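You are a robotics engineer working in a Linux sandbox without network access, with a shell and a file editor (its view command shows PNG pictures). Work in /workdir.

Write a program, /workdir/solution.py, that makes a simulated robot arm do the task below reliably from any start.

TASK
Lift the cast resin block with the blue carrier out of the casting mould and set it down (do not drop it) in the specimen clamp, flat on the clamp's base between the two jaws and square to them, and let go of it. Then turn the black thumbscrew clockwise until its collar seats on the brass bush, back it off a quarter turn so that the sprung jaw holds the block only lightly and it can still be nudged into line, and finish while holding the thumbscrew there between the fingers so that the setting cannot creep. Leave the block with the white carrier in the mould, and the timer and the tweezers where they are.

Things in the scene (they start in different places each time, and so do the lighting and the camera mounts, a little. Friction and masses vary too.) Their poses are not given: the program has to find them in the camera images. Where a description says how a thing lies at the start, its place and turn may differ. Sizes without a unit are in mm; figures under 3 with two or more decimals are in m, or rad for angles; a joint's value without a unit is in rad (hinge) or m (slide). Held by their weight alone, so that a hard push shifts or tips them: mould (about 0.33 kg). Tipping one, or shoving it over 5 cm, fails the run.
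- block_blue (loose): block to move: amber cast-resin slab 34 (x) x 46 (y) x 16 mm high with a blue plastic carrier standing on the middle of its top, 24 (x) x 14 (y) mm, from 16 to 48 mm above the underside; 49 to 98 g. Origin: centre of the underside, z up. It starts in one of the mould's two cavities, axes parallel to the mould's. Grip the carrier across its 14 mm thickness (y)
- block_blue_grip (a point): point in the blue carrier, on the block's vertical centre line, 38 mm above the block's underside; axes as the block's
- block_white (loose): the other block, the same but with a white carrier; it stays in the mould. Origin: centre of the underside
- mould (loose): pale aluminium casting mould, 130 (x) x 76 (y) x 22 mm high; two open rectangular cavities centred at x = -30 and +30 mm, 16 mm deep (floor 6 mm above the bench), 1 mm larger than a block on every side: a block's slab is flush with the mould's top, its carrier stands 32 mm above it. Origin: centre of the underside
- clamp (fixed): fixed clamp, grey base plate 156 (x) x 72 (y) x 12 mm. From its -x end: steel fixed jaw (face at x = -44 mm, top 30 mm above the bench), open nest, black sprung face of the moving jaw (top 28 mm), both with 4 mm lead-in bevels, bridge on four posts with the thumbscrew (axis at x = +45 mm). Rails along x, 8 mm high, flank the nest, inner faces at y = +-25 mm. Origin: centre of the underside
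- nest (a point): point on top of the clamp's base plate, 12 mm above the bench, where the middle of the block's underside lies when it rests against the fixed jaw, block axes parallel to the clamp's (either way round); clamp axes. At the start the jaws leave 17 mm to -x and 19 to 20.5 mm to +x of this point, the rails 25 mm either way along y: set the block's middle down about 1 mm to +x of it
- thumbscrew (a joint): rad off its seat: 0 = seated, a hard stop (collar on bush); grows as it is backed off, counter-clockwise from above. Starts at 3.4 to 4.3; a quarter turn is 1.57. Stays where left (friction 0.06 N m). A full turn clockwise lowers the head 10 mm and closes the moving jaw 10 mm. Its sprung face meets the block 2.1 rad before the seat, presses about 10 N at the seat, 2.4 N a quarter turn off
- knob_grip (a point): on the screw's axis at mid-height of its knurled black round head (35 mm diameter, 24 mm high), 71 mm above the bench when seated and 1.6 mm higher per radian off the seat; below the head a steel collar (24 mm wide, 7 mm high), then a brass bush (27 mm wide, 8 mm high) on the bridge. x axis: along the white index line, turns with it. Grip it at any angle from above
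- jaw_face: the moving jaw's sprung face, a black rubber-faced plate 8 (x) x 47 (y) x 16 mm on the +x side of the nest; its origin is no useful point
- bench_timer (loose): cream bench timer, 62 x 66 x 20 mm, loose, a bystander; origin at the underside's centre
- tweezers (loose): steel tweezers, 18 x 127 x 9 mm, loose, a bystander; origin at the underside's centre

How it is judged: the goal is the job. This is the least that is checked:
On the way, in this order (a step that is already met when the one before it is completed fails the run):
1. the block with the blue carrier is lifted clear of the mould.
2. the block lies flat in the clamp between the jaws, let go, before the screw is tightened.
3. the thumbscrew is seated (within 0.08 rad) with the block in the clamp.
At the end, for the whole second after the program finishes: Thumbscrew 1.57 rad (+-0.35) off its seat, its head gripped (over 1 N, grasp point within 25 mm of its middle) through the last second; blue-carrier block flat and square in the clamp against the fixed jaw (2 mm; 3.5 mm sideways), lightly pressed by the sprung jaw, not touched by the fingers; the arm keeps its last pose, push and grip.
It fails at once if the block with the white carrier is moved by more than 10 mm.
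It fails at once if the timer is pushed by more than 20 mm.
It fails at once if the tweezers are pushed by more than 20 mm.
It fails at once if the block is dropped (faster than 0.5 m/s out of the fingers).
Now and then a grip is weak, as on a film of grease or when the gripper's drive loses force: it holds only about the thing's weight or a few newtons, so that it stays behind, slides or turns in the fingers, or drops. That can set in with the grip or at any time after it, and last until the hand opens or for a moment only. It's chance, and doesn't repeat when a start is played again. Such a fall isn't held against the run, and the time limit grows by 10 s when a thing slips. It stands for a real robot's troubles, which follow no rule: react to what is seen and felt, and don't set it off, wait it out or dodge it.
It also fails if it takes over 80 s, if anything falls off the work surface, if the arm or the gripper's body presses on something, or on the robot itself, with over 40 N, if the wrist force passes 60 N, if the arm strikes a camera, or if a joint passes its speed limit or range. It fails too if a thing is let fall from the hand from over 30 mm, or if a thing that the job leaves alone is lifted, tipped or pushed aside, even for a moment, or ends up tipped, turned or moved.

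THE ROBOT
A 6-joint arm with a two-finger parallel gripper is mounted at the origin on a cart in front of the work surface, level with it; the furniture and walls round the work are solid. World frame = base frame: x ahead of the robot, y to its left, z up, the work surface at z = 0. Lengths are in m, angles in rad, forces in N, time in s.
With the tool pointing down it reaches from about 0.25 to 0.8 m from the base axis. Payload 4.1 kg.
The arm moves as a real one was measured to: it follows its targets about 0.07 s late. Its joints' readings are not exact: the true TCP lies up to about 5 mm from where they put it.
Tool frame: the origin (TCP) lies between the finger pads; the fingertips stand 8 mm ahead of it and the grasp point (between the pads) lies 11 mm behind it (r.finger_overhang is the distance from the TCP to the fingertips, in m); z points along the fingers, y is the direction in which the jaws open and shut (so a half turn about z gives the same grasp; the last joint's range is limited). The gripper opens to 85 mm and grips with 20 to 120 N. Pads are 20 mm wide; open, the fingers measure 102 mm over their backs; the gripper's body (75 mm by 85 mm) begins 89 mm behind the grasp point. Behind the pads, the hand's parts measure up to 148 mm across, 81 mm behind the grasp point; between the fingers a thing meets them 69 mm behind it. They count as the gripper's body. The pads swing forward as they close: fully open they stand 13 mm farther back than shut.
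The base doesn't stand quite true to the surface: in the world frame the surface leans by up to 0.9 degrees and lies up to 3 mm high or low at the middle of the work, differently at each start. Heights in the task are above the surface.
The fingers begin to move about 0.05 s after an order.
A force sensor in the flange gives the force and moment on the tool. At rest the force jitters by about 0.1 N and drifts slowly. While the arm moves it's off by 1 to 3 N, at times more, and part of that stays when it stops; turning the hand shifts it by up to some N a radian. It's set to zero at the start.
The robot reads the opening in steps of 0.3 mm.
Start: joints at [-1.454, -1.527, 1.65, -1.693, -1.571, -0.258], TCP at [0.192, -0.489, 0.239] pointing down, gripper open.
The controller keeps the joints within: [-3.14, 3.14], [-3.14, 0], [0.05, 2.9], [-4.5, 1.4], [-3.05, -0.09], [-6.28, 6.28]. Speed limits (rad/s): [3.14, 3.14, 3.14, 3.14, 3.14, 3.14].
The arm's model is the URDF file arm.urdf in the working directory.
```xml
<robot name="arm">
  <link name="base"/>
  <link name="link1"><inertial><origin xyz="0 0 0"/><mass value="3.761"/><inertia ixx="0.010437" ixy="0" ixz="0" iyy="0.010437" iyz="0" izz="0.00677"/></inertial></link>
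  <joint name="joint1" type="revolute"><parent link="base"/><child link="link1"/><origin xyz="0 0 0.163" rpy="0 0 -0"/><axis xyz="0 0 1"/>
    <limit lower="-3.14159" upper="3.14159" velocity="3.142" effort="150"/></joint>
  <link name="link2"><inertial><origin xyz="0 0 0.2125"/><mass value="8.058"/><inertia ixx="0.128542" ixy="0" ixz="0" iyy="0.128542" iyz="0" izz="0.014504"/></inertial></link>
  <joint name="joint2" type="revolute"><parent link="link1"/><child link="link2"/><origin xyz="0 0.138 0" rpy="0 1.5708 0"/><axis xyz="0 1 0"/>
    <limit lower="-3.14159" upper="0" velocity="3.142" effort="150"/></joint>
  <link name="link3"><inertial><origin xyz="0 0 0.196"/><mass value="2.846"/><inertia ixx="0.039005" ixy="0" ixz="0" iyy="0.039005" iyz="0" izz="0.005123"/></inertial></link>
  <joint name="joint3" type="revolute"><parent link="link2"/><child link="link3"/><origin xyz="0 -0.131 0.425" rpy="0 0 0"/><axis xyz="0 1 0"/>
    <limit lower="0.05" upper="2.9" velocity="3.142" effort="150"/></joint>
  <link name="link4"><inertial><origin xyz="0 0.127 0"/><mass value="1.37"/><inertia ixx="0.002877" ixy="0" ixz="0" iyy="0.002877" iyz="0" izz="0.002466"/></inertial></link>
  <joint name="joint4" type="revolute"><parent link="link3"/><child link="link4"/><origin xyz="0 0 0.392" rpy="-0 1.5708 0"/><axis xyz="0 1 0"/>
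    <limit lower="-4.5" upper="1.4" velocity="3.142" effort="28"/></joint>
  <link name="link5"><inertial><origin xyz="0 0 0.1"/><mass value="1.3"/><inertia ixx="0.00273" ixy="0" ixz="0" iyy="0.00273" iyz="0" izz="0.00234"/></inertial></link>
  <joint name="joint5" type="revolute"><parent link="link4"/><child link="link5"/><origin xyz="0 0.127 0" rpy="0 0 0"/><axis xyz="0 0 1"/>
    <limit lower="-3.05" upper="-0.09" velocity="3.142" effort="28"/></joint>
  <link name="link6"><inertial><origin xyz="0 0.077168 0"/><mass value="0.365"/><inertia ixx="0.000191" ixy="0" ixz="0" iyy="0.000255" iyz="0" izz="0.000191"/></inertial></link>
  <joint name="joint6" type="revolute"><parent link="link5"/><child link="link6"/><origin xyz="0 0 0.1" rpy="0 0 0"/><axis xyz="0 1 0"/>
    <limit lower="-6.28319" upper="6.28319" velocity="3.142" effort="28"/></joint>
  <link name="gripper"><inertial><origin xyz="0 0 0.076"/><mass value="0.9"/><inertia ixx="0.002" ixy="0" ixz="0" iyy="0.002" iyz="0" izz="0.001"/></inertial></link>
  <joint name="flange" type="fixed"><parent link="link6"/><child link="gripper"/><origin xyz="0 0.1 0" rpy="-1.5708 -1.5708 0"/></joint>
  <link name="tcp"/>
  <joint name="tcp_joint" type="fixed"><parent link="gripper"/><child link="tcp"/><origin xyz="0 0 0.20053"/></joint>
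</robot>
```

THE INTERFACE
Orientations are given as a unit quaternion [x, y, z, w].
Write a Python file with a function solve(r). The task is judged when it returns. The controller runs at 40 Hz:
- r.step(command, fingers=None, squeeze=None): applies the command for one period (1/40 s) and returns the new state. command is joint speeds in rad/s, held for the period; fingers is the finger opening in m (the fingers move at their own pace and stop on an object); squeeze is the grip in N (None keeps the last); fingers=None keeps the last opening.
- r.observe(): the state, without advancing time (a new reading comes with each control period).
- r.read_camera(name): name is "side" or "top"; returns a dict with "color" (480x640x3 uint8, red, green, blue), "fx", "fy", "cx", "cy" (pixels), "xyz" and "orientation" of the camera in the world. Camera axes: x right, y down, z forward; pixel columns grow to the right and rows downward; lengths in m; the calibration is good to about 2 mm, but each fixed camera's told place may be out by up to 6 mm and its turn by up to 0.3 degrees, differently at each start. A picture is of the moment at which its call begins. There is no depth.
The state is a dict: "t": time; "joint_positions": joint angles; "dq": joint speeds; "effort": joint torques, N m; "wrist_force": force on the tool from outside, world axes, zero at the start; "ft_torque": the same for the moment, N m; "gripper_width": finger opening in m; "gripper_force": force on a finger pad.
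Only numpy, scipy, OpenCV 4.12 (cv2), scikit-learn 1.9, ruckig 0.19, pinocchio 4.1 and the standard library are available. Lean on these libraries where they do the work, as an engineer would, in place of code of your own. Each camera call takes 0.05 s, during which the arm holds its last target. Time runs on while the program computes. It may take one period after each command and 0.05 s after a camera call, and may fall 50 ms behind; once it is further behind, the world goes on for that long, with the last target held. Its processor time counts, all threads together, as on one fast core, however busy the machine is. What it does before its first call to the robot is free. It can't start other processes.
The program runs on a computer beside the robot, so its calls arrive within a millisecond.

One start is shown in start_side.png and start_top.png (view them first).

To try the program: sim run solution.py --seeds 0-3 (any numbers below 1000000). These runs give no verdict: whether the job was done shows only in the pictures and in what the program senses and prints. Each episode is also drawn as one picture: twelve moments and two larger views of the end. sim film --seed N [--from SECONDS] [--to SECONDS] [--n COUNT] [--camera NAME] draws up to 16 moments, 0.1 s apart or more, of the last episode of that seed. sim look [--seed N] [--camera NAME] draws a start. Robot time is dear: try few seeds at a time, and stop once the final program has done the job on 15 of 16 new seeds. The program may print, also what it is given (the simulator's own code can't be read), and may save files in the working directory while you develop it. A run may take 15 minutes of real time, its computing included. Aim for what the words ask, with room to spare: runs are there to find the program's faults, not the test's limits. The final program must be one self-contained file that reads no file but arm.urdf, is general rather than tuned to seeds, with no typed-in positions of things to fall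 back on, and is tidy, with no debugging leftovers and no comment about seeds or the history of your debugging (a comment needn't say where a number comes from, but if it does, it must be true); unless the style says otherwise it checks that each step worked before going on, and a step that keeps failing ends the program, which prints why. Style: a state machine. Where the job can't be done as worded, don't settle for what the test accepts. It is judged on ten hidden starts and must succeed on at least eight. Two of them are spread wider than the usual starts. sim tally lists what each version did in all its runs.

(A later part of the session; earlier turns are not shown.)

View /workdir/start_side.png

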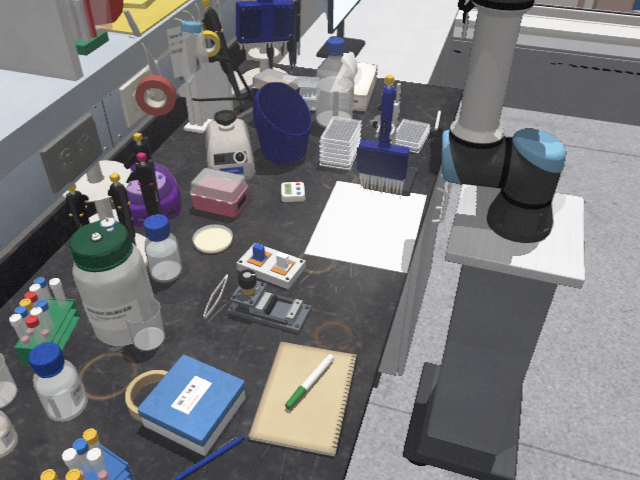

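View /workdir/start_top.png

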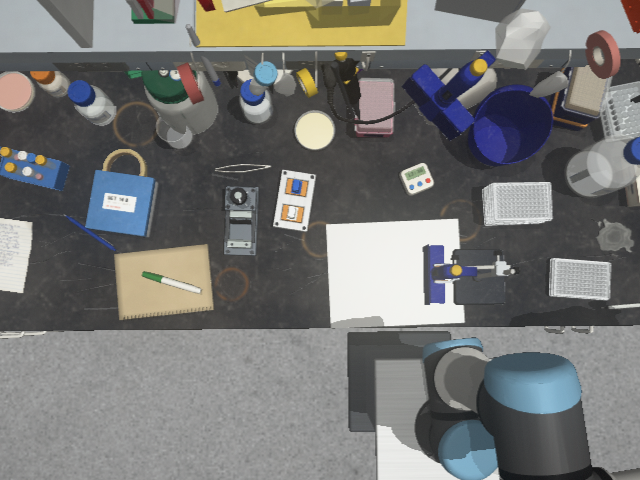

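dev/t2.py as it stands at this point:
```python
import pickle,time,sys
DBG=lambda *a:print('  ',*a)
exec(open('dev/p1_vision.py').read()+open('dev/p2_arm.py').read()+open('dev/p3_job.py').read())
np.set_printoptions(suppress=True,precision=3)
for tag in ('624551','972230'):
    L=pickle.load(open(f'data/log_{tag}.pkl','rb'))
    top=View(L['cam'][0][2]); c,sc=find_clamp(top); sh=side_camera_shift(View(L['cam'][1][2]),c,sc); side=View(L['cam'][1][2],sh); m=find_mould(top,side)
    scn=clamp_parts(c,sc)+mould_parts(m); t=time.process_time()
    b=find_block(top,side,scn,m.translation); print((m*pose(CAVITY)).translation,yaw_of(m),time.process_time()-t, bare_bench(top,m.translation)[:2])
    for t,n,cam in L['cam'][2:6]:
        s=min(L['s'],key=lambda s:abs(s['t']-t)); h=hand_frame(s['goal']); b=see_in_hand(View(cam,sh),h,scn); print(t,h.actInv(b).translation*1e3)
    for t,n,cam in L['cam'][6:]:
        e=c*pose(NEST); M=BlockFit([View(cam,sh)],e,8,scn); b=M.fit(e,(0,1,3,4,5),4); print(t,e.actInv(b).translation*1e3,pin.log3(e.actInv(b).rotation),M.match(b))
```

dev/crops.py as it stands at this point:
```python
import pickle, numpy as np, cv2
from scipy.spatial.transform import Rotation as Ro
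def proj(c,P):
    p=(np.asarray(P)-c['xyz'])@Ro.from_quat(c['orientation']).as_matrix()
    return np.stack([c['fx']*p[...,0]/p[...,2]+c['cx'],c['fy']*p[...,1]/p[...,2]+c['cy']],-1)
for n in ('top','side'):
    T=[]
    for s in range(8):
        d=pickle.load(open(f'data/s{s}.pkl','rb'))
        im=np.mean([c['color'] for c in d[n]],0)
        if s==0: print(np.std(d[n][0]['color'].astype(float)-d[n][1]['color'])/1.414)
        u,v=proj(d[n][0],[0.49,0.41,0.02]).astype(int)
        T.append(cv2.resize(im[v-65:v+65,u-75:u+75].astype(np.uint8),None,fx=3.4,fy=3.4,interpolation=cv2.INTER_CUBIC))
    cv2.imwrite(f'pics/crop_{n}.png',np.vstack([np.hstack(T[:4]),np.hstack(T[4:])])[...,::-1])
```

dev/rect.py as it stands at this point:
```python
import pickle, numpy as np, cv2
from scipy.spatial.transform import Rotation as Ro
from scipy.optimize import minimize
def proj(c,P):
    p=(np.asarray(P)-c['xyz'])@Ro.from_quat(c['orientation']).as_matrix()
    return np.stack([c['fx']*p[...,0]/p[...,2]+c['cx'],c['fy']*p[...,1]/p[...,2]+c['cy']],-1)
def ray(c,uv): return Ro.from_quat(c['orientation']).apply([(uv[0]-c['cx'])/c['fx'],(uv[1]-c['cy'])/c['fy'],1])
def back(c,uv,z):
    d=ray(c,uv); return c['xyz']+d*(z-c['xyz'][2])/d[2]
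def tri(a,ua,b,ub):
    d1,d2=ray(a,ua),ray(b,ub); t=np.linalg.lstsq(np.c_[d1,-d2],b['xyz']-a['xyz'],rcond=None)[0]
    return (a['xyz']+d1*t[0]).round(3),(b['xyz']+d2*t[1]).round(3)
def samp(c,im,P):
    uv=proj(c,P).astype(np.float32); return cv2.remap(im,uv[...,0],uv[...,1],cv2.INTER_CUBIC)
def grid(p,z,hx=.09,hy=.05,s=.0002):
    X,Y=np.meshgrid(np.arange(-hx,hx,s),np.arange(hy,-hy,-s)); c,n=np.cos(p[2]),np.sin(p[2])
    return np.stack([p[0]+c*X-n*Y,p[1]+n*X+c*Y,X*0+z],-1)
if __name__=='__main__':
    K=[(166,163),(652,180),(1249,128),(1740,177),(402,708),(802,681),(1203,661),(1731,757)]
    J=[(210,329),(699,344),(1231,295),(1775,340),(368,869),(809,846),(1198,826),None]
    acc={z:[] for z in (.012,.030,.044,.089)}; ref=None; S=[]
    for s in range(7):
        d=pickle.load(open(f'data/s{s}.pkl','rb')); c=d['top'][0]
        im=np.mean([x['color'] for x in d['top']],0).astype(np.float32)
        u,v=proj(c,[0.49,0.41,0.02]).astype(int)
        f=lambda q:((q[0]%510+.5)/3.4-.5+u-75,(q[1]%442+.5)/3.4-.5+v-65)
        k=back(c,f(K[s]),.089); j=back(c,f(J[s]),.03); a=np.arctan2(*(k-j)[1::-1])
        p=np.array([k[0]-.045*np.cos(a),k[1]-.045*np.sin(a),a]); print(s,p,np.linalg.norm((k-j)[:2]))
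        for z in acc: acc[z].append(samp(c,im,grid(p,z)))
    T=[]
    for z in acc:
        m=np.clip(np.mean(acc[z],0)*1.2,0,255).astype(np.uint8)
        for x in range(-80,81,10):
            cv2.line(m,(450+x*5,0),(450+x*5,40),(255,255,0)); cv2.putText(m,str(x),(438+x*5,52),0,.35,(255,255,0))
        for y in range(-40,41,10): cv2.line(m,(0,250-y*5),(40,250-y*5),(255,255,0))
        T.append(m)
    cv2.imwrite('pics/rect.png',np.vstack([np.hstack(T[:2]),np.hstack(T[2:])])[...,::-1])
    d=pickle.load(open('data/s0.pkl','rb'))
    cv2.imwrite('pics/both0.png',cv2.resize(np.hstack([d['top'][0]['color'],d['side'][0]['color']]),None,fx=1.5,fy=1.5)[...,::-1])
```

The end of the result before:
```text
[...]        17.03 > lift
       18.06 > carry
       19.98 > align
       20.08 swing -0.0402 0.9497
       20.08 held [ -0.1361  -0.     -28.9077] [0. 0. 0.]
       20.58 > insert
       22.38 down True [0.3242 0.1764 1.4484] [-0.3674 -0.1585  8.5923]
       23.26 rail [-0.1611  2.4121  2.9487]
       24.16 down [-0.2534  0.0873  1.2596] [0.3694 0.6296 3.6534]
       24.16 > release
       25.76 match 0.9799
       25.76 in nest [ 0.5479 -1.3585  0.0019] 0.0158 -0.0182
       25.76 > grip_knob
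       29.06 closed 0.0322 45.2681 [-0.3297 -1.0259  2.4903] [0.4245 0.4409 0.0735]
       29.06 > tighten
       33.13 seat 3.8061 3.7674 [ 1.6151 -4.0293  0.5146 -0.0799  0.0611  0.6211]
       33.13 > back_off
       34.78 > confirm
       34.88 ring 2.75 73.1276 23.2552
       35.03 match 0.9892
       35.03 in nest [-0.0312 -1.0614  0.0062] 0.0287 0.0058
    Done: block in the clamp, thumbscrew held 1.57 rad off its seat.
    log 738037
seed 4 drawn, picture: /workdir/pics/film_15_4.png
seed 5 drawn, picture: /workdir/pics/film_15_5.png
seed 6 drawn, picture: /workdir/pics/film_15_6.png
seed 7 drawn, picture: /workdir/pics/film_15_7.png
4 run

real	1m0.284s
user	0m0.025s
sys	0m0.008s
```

```bash
cd /workdir; sim film --seed 5 --from 14.6 --to 15.08 --n 4; cd dev; python3 -c "
from rect import *
L=pickle.load(open('../data/log_595001.pkl','rb'))
for s in L['s'][-8:]: print(s['t'],s['pos'].round(4),(s['wrist_force']-s['zero'][:3]).round(1),(s['ft_torque']-s['zero'][3:]).round(2),s['effort'].round(1))
d=pickle.load(open('../data/s5.pkl','rb'));a,b=d['top'][0],d['side'][0]
def z(c,u0,v0,u1,v1,k):
    im=cv2.resize(c['color'][v0:v1,u0:u1],None,fx=k,fy=k,interpolation=cv2.INTER_CUBIC); im=(255*(im/255.)**.6).astype(np.uint8)
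    for u in range(u0,u1,20): cv2.putText(im,'|%d'%u,((u-u0)*k,12),0,.4,(255,0,0))
    for v in range(v0,v1,20): cv2.putText(im,'_%d'%v,(0,(v-v0)*k),0,.4,(255,0,0))
    return im[...,::-1]
cv2.imwrite('../pics/a.png',z(a,140,20,520,170,5)); cv2.imwrite('../pics/b.png',z(b,100,0,340,160,6))"; ls -t ../pics | head -4
```

View /workdir/pics/a.png

View /workdir/pics/b.png

View /workdir/pics/film_15_5.png

```text
picture: /workdir/pics/part_0_5.png
14.8833 [0.5301 0.2805 0.112 ] [ 0.1 -0.7 -0.3] [-0.02 -0.05 -0.02] [ -0.2 -34.  -22.6  -2.4  -0.    0. ]
14.9083 [0.5346 0.2731 0.112 ] [-0.1 -1.5 -1.3] [-0.1  -0.05  0.01] [  1.3 -34.4 -22.3  -2.4   0.1   0.1]
14.9333 [0.5391 0.2657 0.112 ] [ 0.3 -1.  -0.3] [-0.1  -0.03  0.03] [  2.9 -34.9 -22.   -2.5   0.1   0.2]
14.9583 [0.5434 0.2587 0.112 ] [ 1.3 -0.7 -0.1] [-0.13 -0.08  0.01] [  4.4 -35.5 -21.6  -2.4   0.1   0.3]
14.9833 [0.5474 0.2519 0.112 ] [ 2.6 -0.2  0.1] [-0.16 -0.1   0.01] [  5.4 -36.  -21.3  -2.4   0.2   0.3]
15.0083 [0.5512 0.2457 0.112 ] [1.5 0.  0.5] [-0.19 -0.12  0.01] [  5.9 -36.5 -21.   -2.4   0.1   0.3]
15.0333 [0.5546 0.24   0.112 ] [ 1.   0.5 -0.1] [-0.16 -0.1  -0.  ] [  6.2 -36.8 -20.7  -2.4   0.2   0.4]
15.0583 [0.5577 0.2349 0.112 ] [ 0.8  0.1 -0.5] [-0.18 -0.11  0.  ] [  6.4 -37.1 -20.5  -2.4   0.2   0.3]
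b.png
a.png
part_0_5.png
film_15_7.png
```

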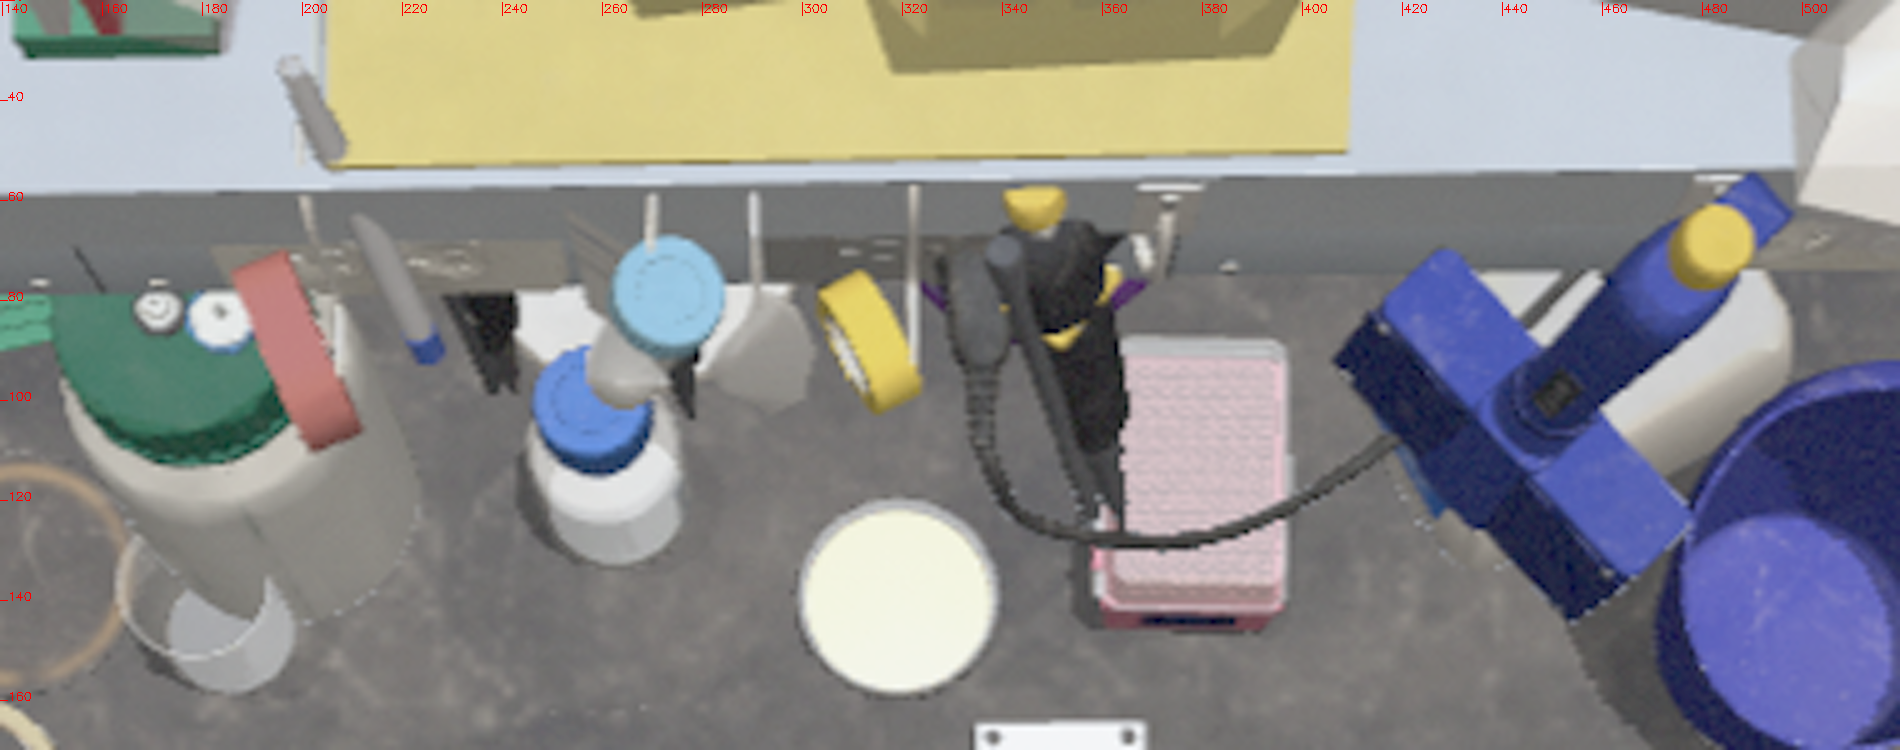

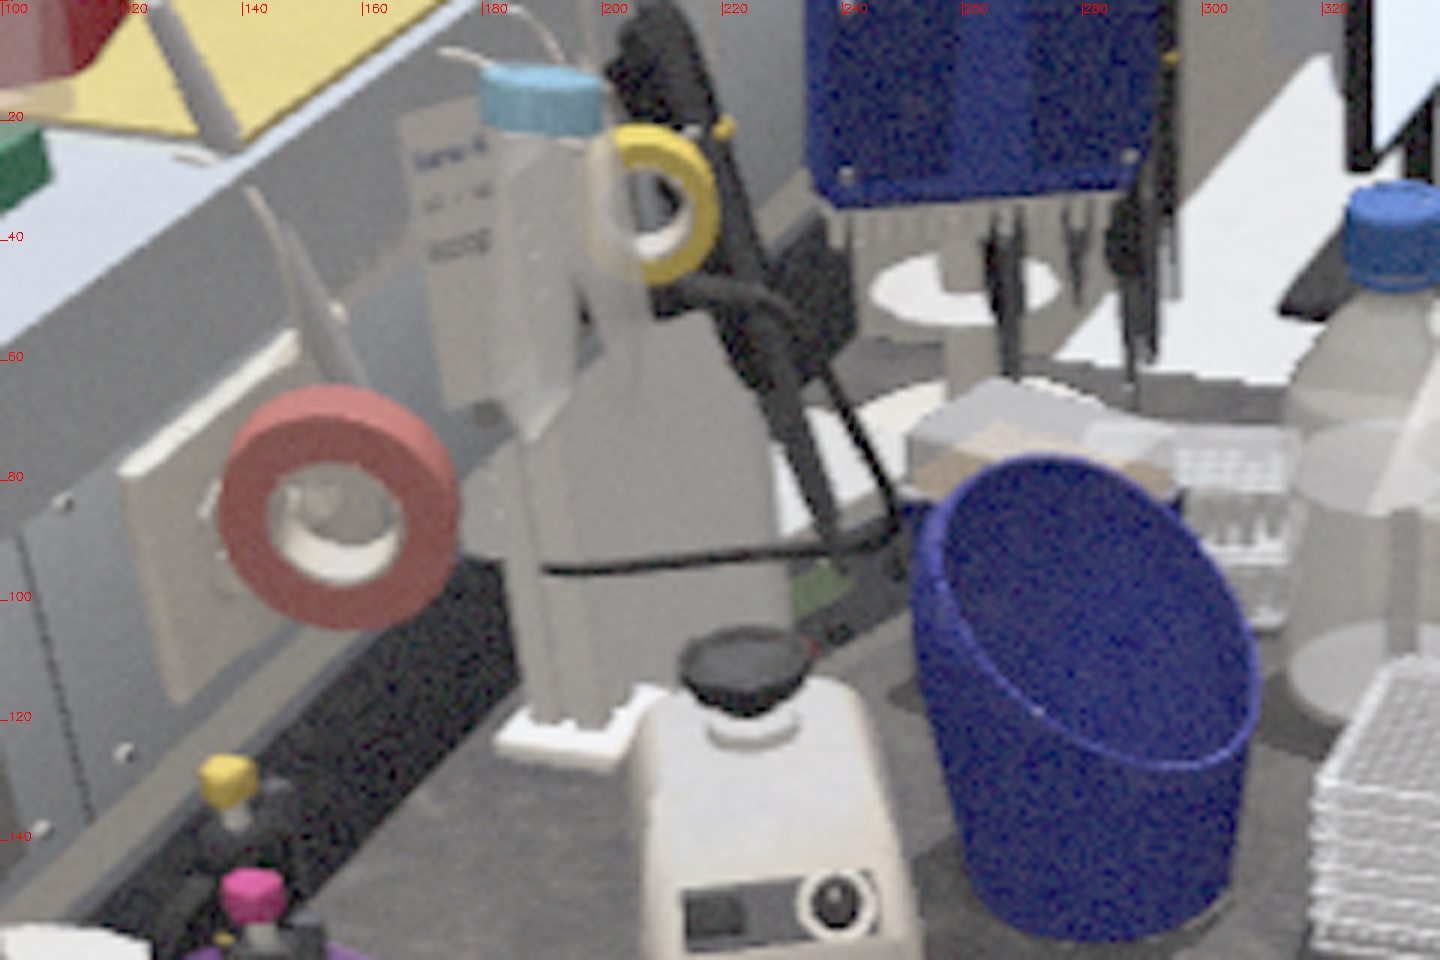

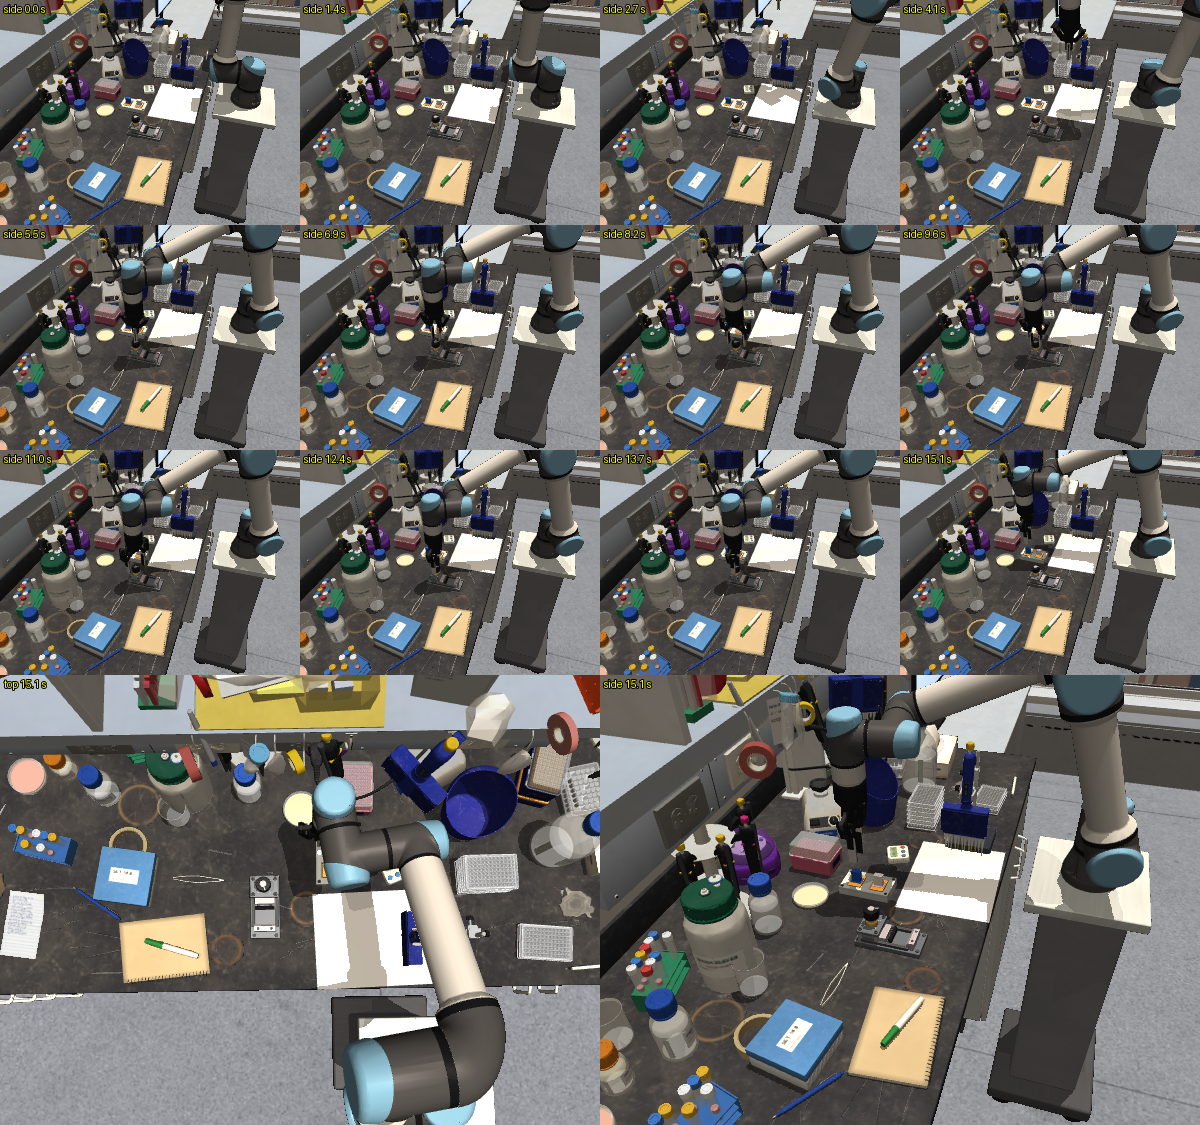

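```bash
cd /workdir/dev; python3 -c "
from rect import *
d=pickle.load(open('../data/s5.pkl','rb'));a,b=d['top'][0],d['side'][0]
for n,u,v in [('red front',(205,109),(176,84)),('tube',(273,90),(200,14)),('yellow',(318,102),(219,33)),('pip tip',(363,126),(240,95)),('cable',(370,128),(249,88)),('multi',(454,143),(290,31)),('plug',(335,95),(225,48))]: print(n,tri(a,u,b,v))"
```

```text
red front (array([0.589, 0.467, 0.473]), array([0.591, 0.468, 0.474]))
tube (array([0.592, 0.354, 0.543]), array([0.593, 0.354, 0.544]))
yellow (array([0.593, 0.288, 0.485]), array([0.595, 0.289, 0.486]))
pip tip (array([0.602, 0.208, 0.321]), array([0.605, 0.209, 0.322]))
cable (array([0.594, 0.196, 0.334]), array([0.59 , 0.195, 0.333]))
multi (array([0.544, 0.062, 0.406]), array([0.543, 0.062, 0.406]))
plug (array([0.617, 0.26 , 0.448]), array([0.604, 0.256, 0.443]))
```

```bash
cd /workdir; for s in $(seq 100 139); do sim look --seed $s --camera top >/dev/null; done; ls pics | grep look | head -5; cat > dev/t4.py <<'E'
import pickle,glob,sys
sys.path.insert(0,'dev'); from rect import tri
DBG=lambda *a:0
exec(open('dev/p1_vision.py').read())
np.set_printoptions(suppress=True,precision=3,linewidth=200)
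def cap(v,p):
    u=v.project(np.array(p)); m=(v.hue>.8)&(v.rgb[...,1]>110); yy,xx=np.nonzero(m); k=np.hypot(xx-u[0],yy-u[1])<16; return xx[k].mean(),yy[k].mean()
for s in range(8):
    d=pickle.load(open(f'data/s{s}.pkl','rb')); a,b=d['top'][0],d['side'][0]; print(tri(a,cap(View(a),[.335,.044,.335]),b,cap(View(b),[.335,.044,.335])))
ref=a; sift=cv2.SIFT_create(); mask=np.zeros((480,640),np.uint8); mask[130:320]=1; k0,d0=sift.detectAndCompute(ref['color'],mask)
for f in sorted(glob.glob('pics/look_1[0-9][0-9]*')):
    im=cv2.imread(f)[...,::-1].copy(); k,dd=sift.detectAndCompute(im,None); ms=cv2.BFMatcher(crossCheck=True).match(dd,d0)
    H,_=cv2.findHomography(np.float32([k[m.queryIdx].pt for m in ms]),np.float32([k0[m.trainIdx].pt for m in ms]),cv2.RANSAC,1.5)
    top=View(dict(ref,color=cv2.warpPerspective(im,H,(640,480)))); c,sc=find_clamp(top)
    lm=CAVITY+.035*UP; x=search(top,mould_parts(pose())+block_parts(pose(CAVITY)),lm,top.at_height(blue_spots(top),lm[2]))
    print(f[10:13],'knob',None if c is None else (knob_frame(c,sc).translation[:2],round(float(yaw_of(c)),2),round(float(sc),2)),'mould',x,None if x is None else apply(pose([*x[:2],0],x[2]),CAVITY)[:2])
E
python3 dev/t4.py
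```

```text
look_1.png
look_10.png
look_11.png
look_12.png
look_13.png
(array([0.336, 0.044, 0.332]), array([0.333, 0.043, 0.332]))
(array([0.333, 0.057, 0.348]), array([0.334, 0.057, 0.348]))
(array([0.337, 0.044, 0.329]), array([0.34 , 0.044, 0.329]))
(array([0.328, 0.043, 0.342]), array([0.327, 0.043, 0.342]))
(array([0.33 , 0.053, 0.346]), array([0.336, 0.054, 0.346]))
(array([0.331, 0.047, 0.345]), array([0.332, 0.047, 0.345]))
(array([0.338, 0.045, 0.344]), array([0.335, 0.045, 0.344]))
(array([0.331, 0.046, 0.347]), array([0.332, 0.046, 0.347]))
```

```bash
cd /workdir; ls pics | grep -c look; python3 -c "import cv2;print(cv2.imread('pics/look_10.png').shape)"; sed -i "s#sorted(glob.glob('pics/look_1\[0-9\]\[0-9\]\*'))#['pics/look_%d.png'%i for i in range(4,44)]#; s#print(f\[10:13\]#print(int(f[10:-4])+96#" dev/t4.py; python3 dev/t4.py | tail -40
```

```text
43
(480, 640, 3)
100 knob (array([0.582, 0.401]), -0.22, 4.18) mould [0.53  0.211 0.169] [0.559 0.216]
101 knob (array([0.517, 0.403]), -0.21, 3.54) mould [0.534 0.233 3.089] [0.504 0.235]
102 knob (array([0.431, 0.386]), 0.15, 4.01) mould [0.543 0.212 0.   ] [0.573 0.212]
103 knob (array([0.468, 0.471]), 0.08, 3.56) mould [ 0.539  0.191 -0.145] [0.569 0.187]
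104 knob (array([0.438, 0.454]), -0.06, 3.78) mould [0.526 0.326 0.092] [0.556 0.329]
105 knob (array([0.435, 0.445]), 0.04, 4.06) mould [ 0.377  0.306 -3.077] [0.347 0.304]
106 knob (array([0.556, 0.417]), -0.01, 3.42) mould [ 0.488  0.302 -0.105] [0.517 0.299]
107 knob (array([0.462, 0.448]), -0.13, 3.49) mould [ 0.447  0.318 -2.972] [0.418 0.313]
108 knob (array([0.523, 0.451]), 0.11, 3.92) mould [ 0.412  0.318 -0.052] [0.442 0.317]
109 knob (array([0.463, 0.451]), -0.06, 4.1) mould [ 0.489  0.323 -0.117] [0.519 0.32 ]
110 knob (array([0.474, 0.438]), -0.0, 3.97) mould [0.364 0.308 0.092] [0.394 0.311]
111 knob (array([0.485, 0.452]), -0.07, 4.17) mould [0.446 0.328 0.105] [0.476 0.331]
112 knob (array([0.444, 0.457]), 0.09, 3.78) mould [ 0.525  0.341 -3.089] [0.495 0.339]
113 knob (array([0.507, 0.371]), 0.2, 3.9) mould [ 0.539  0.212 -0.105] [0.569 0.209]
114 knob (array([0.51 , 0.421]), -0.12, 3.88) mould [0.524 0.306 2.997] [0.494 0.31 ]
115 knob (array([0.578, 0.415]), -0.21, 4.0) mould [ 0.514  0.306 -0.065] [0.544 0.304]
116 knob (array([0.456, 0.45 ]), 0.23, 3.4) mould [ 0.495  0.31  -3.102] [0.465 0.309]
117 knob (array([0.397, 0.346]), -0.07, 4.2) mould [ 0.527  0.305 -0.209] [0.556 0.299]
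118 knob (array([0.594, 0.391]), 0.21, 4.14) mould [0.545 0.207 0.065] [0.575 0.209]
119 knob (array([0.502, 0.49 ]), 0.24, 3.47) mould [0.515 0.34  2.997] [0.485 0.345]
120 knob (array([0.57 , 0.378]), -0.2, 4.32) mould [0.533 0.18  3.077] [0.503 0.182]
121 knob (array([0.433, 0.437]), 0.04, 4.04) mould [ 0.531  0.18  -0.012] [0.561 0.18 ]
122 knob (array([0.531, 0.434]), 0.04, 3.92) mould [0.469 0.31  3.089] [0.439 0.311]
123 knob (array([0.458, 0.403]), -0.1, 3.74) mould [ 0.529  0.278 -2.985] [0.499 0.273]
124 knob (array([0.539, 0.326]), -0.0, 3.52) mould [0.527 0.218 0.052] [0.557 0.22 ]
125 knob (array([0.393, 0.329]), -0.2, 3.61) mould [ 0.527  0.249 -3.142] [0.497 0.249]
126 knob (array([0.517, 0.435]), -0.11, 3.5) mould [ 0.515  0.306 -0.065] [0.545 0.304]
127 knob (array([0.591, 0.403]), 0.24, 4.1) mould [0.535 0.208 3.037] [0.505 0.211]
128 knob (array([0.481, 0.379]), -0.12, 3.58) mould [ 0.537  0.182 -3.142] [0.507 0.182]
129 knob (array([0.472, 0.436]), 0.0, 3.79) mould [ 0.532  0.194 -0.105] [0.562 0.191]
130 knob (array([0.444, 0.449]), -0.05, 3.56) mould [0.438 0.305 0.   ] [0.468 0.305]
131 knob (array([0.48 , 0.427]), 0.09, 3.99) mould [ 0.502  0.312 -0.117] [0.532 0.308]
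132 knob (array([0.529, 0.463]), 0.19, 3.76) mould [ 0.44   0.312 -2.985] [0.411 0.307]
133 knob (array([0.473, 0.439]), -0.17, 3.78) mould [ 0.526  0.176 -3.102] [0.496 0.175]
134 knob (array([0.413, 0.39 ]), -0.15, 3.56) mould [ 0.526  0.214 -2.985] [0.497 0.209]
135 knob (array([0.402, 0.34 ]), -0.07, 4.15) mould [0.53  0.316 3.037] [0.5  0.32]
136 knob (array([0.48 , 0.368]), -0.06, 3.6) mould [0.529 0.242 3.037] [0.5   0.245]
137 knob (array([0.449, 0.393]), -0.1, 3.9) mould [0.538 0.203 0.105] [0.567 0.206]
138 knob (array([0.537, 0.44 ]), -0.1, 3.81) mould [0.415 0.333 2.932] [0.386 0.34 ]
139 knob (array([0.442, 0.41 ]), -0.21, 4.15) mould [0.529 0.178 3.037] [0.499 0.181]
```

```bash
cd /workdir; cat > dev/t5.py <<'E'
import pickle,sys
sys.path.insert(0,'dev'); from rect import tri
d=pickle.load(open('data/s5.pkl','rb'));a,b=d['top'][0],d['side'][0]
for n,u,v in [('tube tip',(263,99),(189,73)),('funnel tip',(284,96),(205,70)),('tape c',(199,91),(156,85))]: print(n,tri(a,u,b,v))
DBG=lambda *a:0
exec(open('dev/p1_vision.py').read()+open('dev/p2_arm.py').read())
d0=pickle.load(open('data/s0.pkl','rb'));a0,b0=d0['top'][0],d0['side'][0]
for n,u,v in [('stand',(790,425),(587,135)),('head',(668,387),(532,222))]: print(n,tri(a0,np.array(u)/1.5,b0,np.array(v)/1.5))
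np.set_printoptions(suppress=True,precision=3,linewidth=200)
class R:
    def observe(s): return d['state']
    def step(s,*a,**k): return d['state']
A=Arm(R()); A.swing(.6,0)
B=np.array([[(.59,-.2,.415),(1,.55,1)],[(.59,.08,.30),(1,.27,1)],[(.54,0,.33),(1,.11,1)],[(.32,-.08,0),(.35,.06,.35)],[(.27,-.08,0),(.40,.075,.19)]])
def cl(g):
    A.goal=np.array(g,float)
    for _ in range(30): A.step()
    A.forward(A.q); J=[A.data.oMi[i].translation.copy() for i in (3,4,5,6)]; z=A.frame.rotation[:,2]; J+=[J[-1]+.02*z,A.goal[:3]+.05*z]
    P=np.linspace(J[:-1],J[1:],30).reshape(-1,1,3); D=np.linalg.norm(P-np.clip(P,B[:,0],B[:,1]),axis=2).min(0)-.04
    return '%4d(%d)'%(D.min()*1e3,D.argmin())
Ls=[.3,.2,.1,0,-.1,-.2,-.3,-.4]; print(Ls)
for p in [(.569,.2165),(.569,.176),(.496,.175),(.47,.17),(.497,.209),(.53,.15),(.6,.2),(.347,.304),(.41,.307),(.44,.25),(.545,.304)]:
    for z in (.036,.112): print(p,z,*[cl([*p,z,0,0,l]) for l in Ls])
for p in [(.594,.391),(.57,.378),(.556,.417),(.539,.326)]:
    for z in (.074,.112): print('knob',p,z,*[cl([*p,z,0,0,l]) for l in Ls])
E
python3 dev/t5.py; cd dev; python3 -c "
from rect import *
d=pickle.load(open('../data/s5.pkl','rb'));a,b=d['top'][0],d['side'][0]
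def z(c,u0,v0,u1,v1,k):
    im=cv2.resize(c['color'][v0:v1,u0:u1],None,fx=k,fy=k,interpolation=cv2.INTER_CUBIC); im=(255*(im/255.)**.6).astype(np.uint8)
    for u in range(u0,u1,10): cv2.putText(im,'|%d'%u,((u-u0)*k,12),0,.4,(255,0,0))
    for v in range(v0,v1,10): cv2.putText(im,'_%d'%v,(0,(v-v0)*k),0,.4,(255,0,0))
    return im[...,::-1]
cv2.imwrite('../pics/a.png',np.hstack([z(a,400,200,540,340,6),z(b,340,65,460,205,6)]))"
```

View /workdir/pics/a.png

```text
tube tip (array([0.613, 0.377, 0.447]), array([0.617, 0.379, 0.448]))
funnel tip (array([0.619, 0.343, 0.441]), array([0.607, 0.339, 0.437]))
tape c (array([0.62 , 0.477, 0.472]), array([0.622, 0.478, 0.473]))
stand (array([ 0.336, -0.067,  0.27 ]), array([ 0.337, -0.067,  0.27 ]))
head (array([0.39 , 0.06 , 0.175]), array([0.388, 0.06 , 0.175]))
[0.3, 0.2, 0.1, 0, -0.1, -0.2, -0.3, -0.4]
(0.569, 0.2165) 0.036  -40(1)  -40(1)  -40(1)  -18(1)    6(3)  -14(3)  -34(3)  -35(3)
(0.569, 0.2165) 0.112  -40(0)  -40(0)  -40(0)  -18(0)    0(1)   17(1)    8(3)  -16(3)
(0.569, 0.176) 0.036  -40(1)  -40(1)  -40(1)  -18(1)    1(3)  -22(3)  -40(3)  -40(3)
(0.569, 0.176) 0.112  -40(0)  -40(0)  -40(0)  -18(0)    0(1)   17(1)    1(3)  -26(3)
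(0.496, 0.175) 0.036  -40(1)   -9(1)    6(3)  -15(3)  -38(3)  -40(3)  -40(3)  -20(3)
(0.496, 0.175) 0.112  -40(0)   -9(0)   22(0)   38(2)   17(3)   -3(3)  -20(3)  -20(3)
(0.47, 0.17) 0.036  -14(1)   11(3)   -8(3)  -30(3)  -40(3)  -40(3)  -17(3)    6(3)
(0.47, 0.17) 0.112  -14(0)   16(0)   31(2)   28(3)   11(3)   -3(3)  -10(3)    6(3)
(0.497, 0.209) 0.036  -40(1)  -10(1)   10(3)   -9(3)  -31(3)  -38(3)  -35(3)  -30(3)
(0.497, 0.209) 0.112  -40(0)  -10(0)   21(0)   45(3)   23(3)    0(3)  -18(3)  -30(3)
(0.53, 0.15) 0.036  -40(1)  -40(1)  -11(1)    0(3)  -23(3)  -40(3)  -40(3)  -40(3)
(0.53, 0.15) 0.112  -40(0)  -40(0)  -11(0)    1(2)   11(2)    4(3)  -20(3)  -40(3)
(0.6, 0.2) 0.036  -40(1)  -40(1)  -40(1)  -40(1)  -23(1)   -1(3)  -24(3)  -40(3)
(0.6, 0.2) 0.112  -40(0)  -40(0)  -40(0)  -40(0)  -31(1)  -12(1)    6(1)   -5(3)
(0.347, 0.304) 0.036   42(3)   40(3)   39(3)   44(3)   53(3)   64(3)   78(3)   85(4)
(0.347, 0.304) 0.112   81(3)   77(3)   72(3)   67(3)   67(3)   71(3)   80(3)   93(3)
(0.41, 0.307) 0.036   50(3)   45(3)   41(3)   38(3)   38(3)   45(3)   54(3)   63(3)
(0.41, 0.307) 0.112   45(0)   76(0)   78(3)   71(3)   64(3)   58(3)   57(3)   63(3)
(0.44, 0.25) 0.036   15(1)   16(3)    3(3)   -3(3)   -6(3)   -1(3)    6(3)   19(3)
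(0.44, 0.25) 0.112   15(0)   46(0)   54(3)   39(3)   25(3)   15(3)   10(3)   19(3)
(0.545, 0.304) 0.036  -23(1)  -11(1)   -3(1)   16(1)   38(1)   32(3)   28(3)   25(3)
(0.545, 0.304) 0.112  -40(0)  -40(0)  -26(0)    4(0)   32(1)   48(1)   52(3)   43(3)
knob (0.594, 0.391) 0.074  -40(1)  -40(1)  -28(1)  -19(0)   -4(0)   25(0)   57(0)   89(0)
knob (0.594, 0.391) 0.112  -40(0)  -40(0)  -40(0)  -40(0)  -13(0)   16(0)   45(0)   74(0)
knob (0.57, 0.378) 0.074  -40(1)  -32(1)  -17(0)  -11(0)   16(0)   47(0)   79(0)   82(3)
knob (0.57, 0.378) 0.112  -40(0)  -40(0)  -40(0)  -19(0)   10(0)   39(0)   68(0)   93(3)
knob (0.556, 0.417) 0.074  -40(1)  -26(1)  -17(0)    0(0)   29(0)   61(0)   93(0)  106(3)
knob (0.556, 0.417) 0.112  -40(0)  -40(0)  -37(0)   -6(0)   24(0)   53(0)   82(0)  109(0)
knob (0.539, 0.326) 0.074  -22(1)  -13(0)  -10(0)   14(0)   45(0)   59(3)   52(3)   48(3)
knob (0.539, 0.326) 0.112  -40(0)  -40(0)  -20(0)   11(0)   41(0)   63(1)   66(3)   59(3)
```

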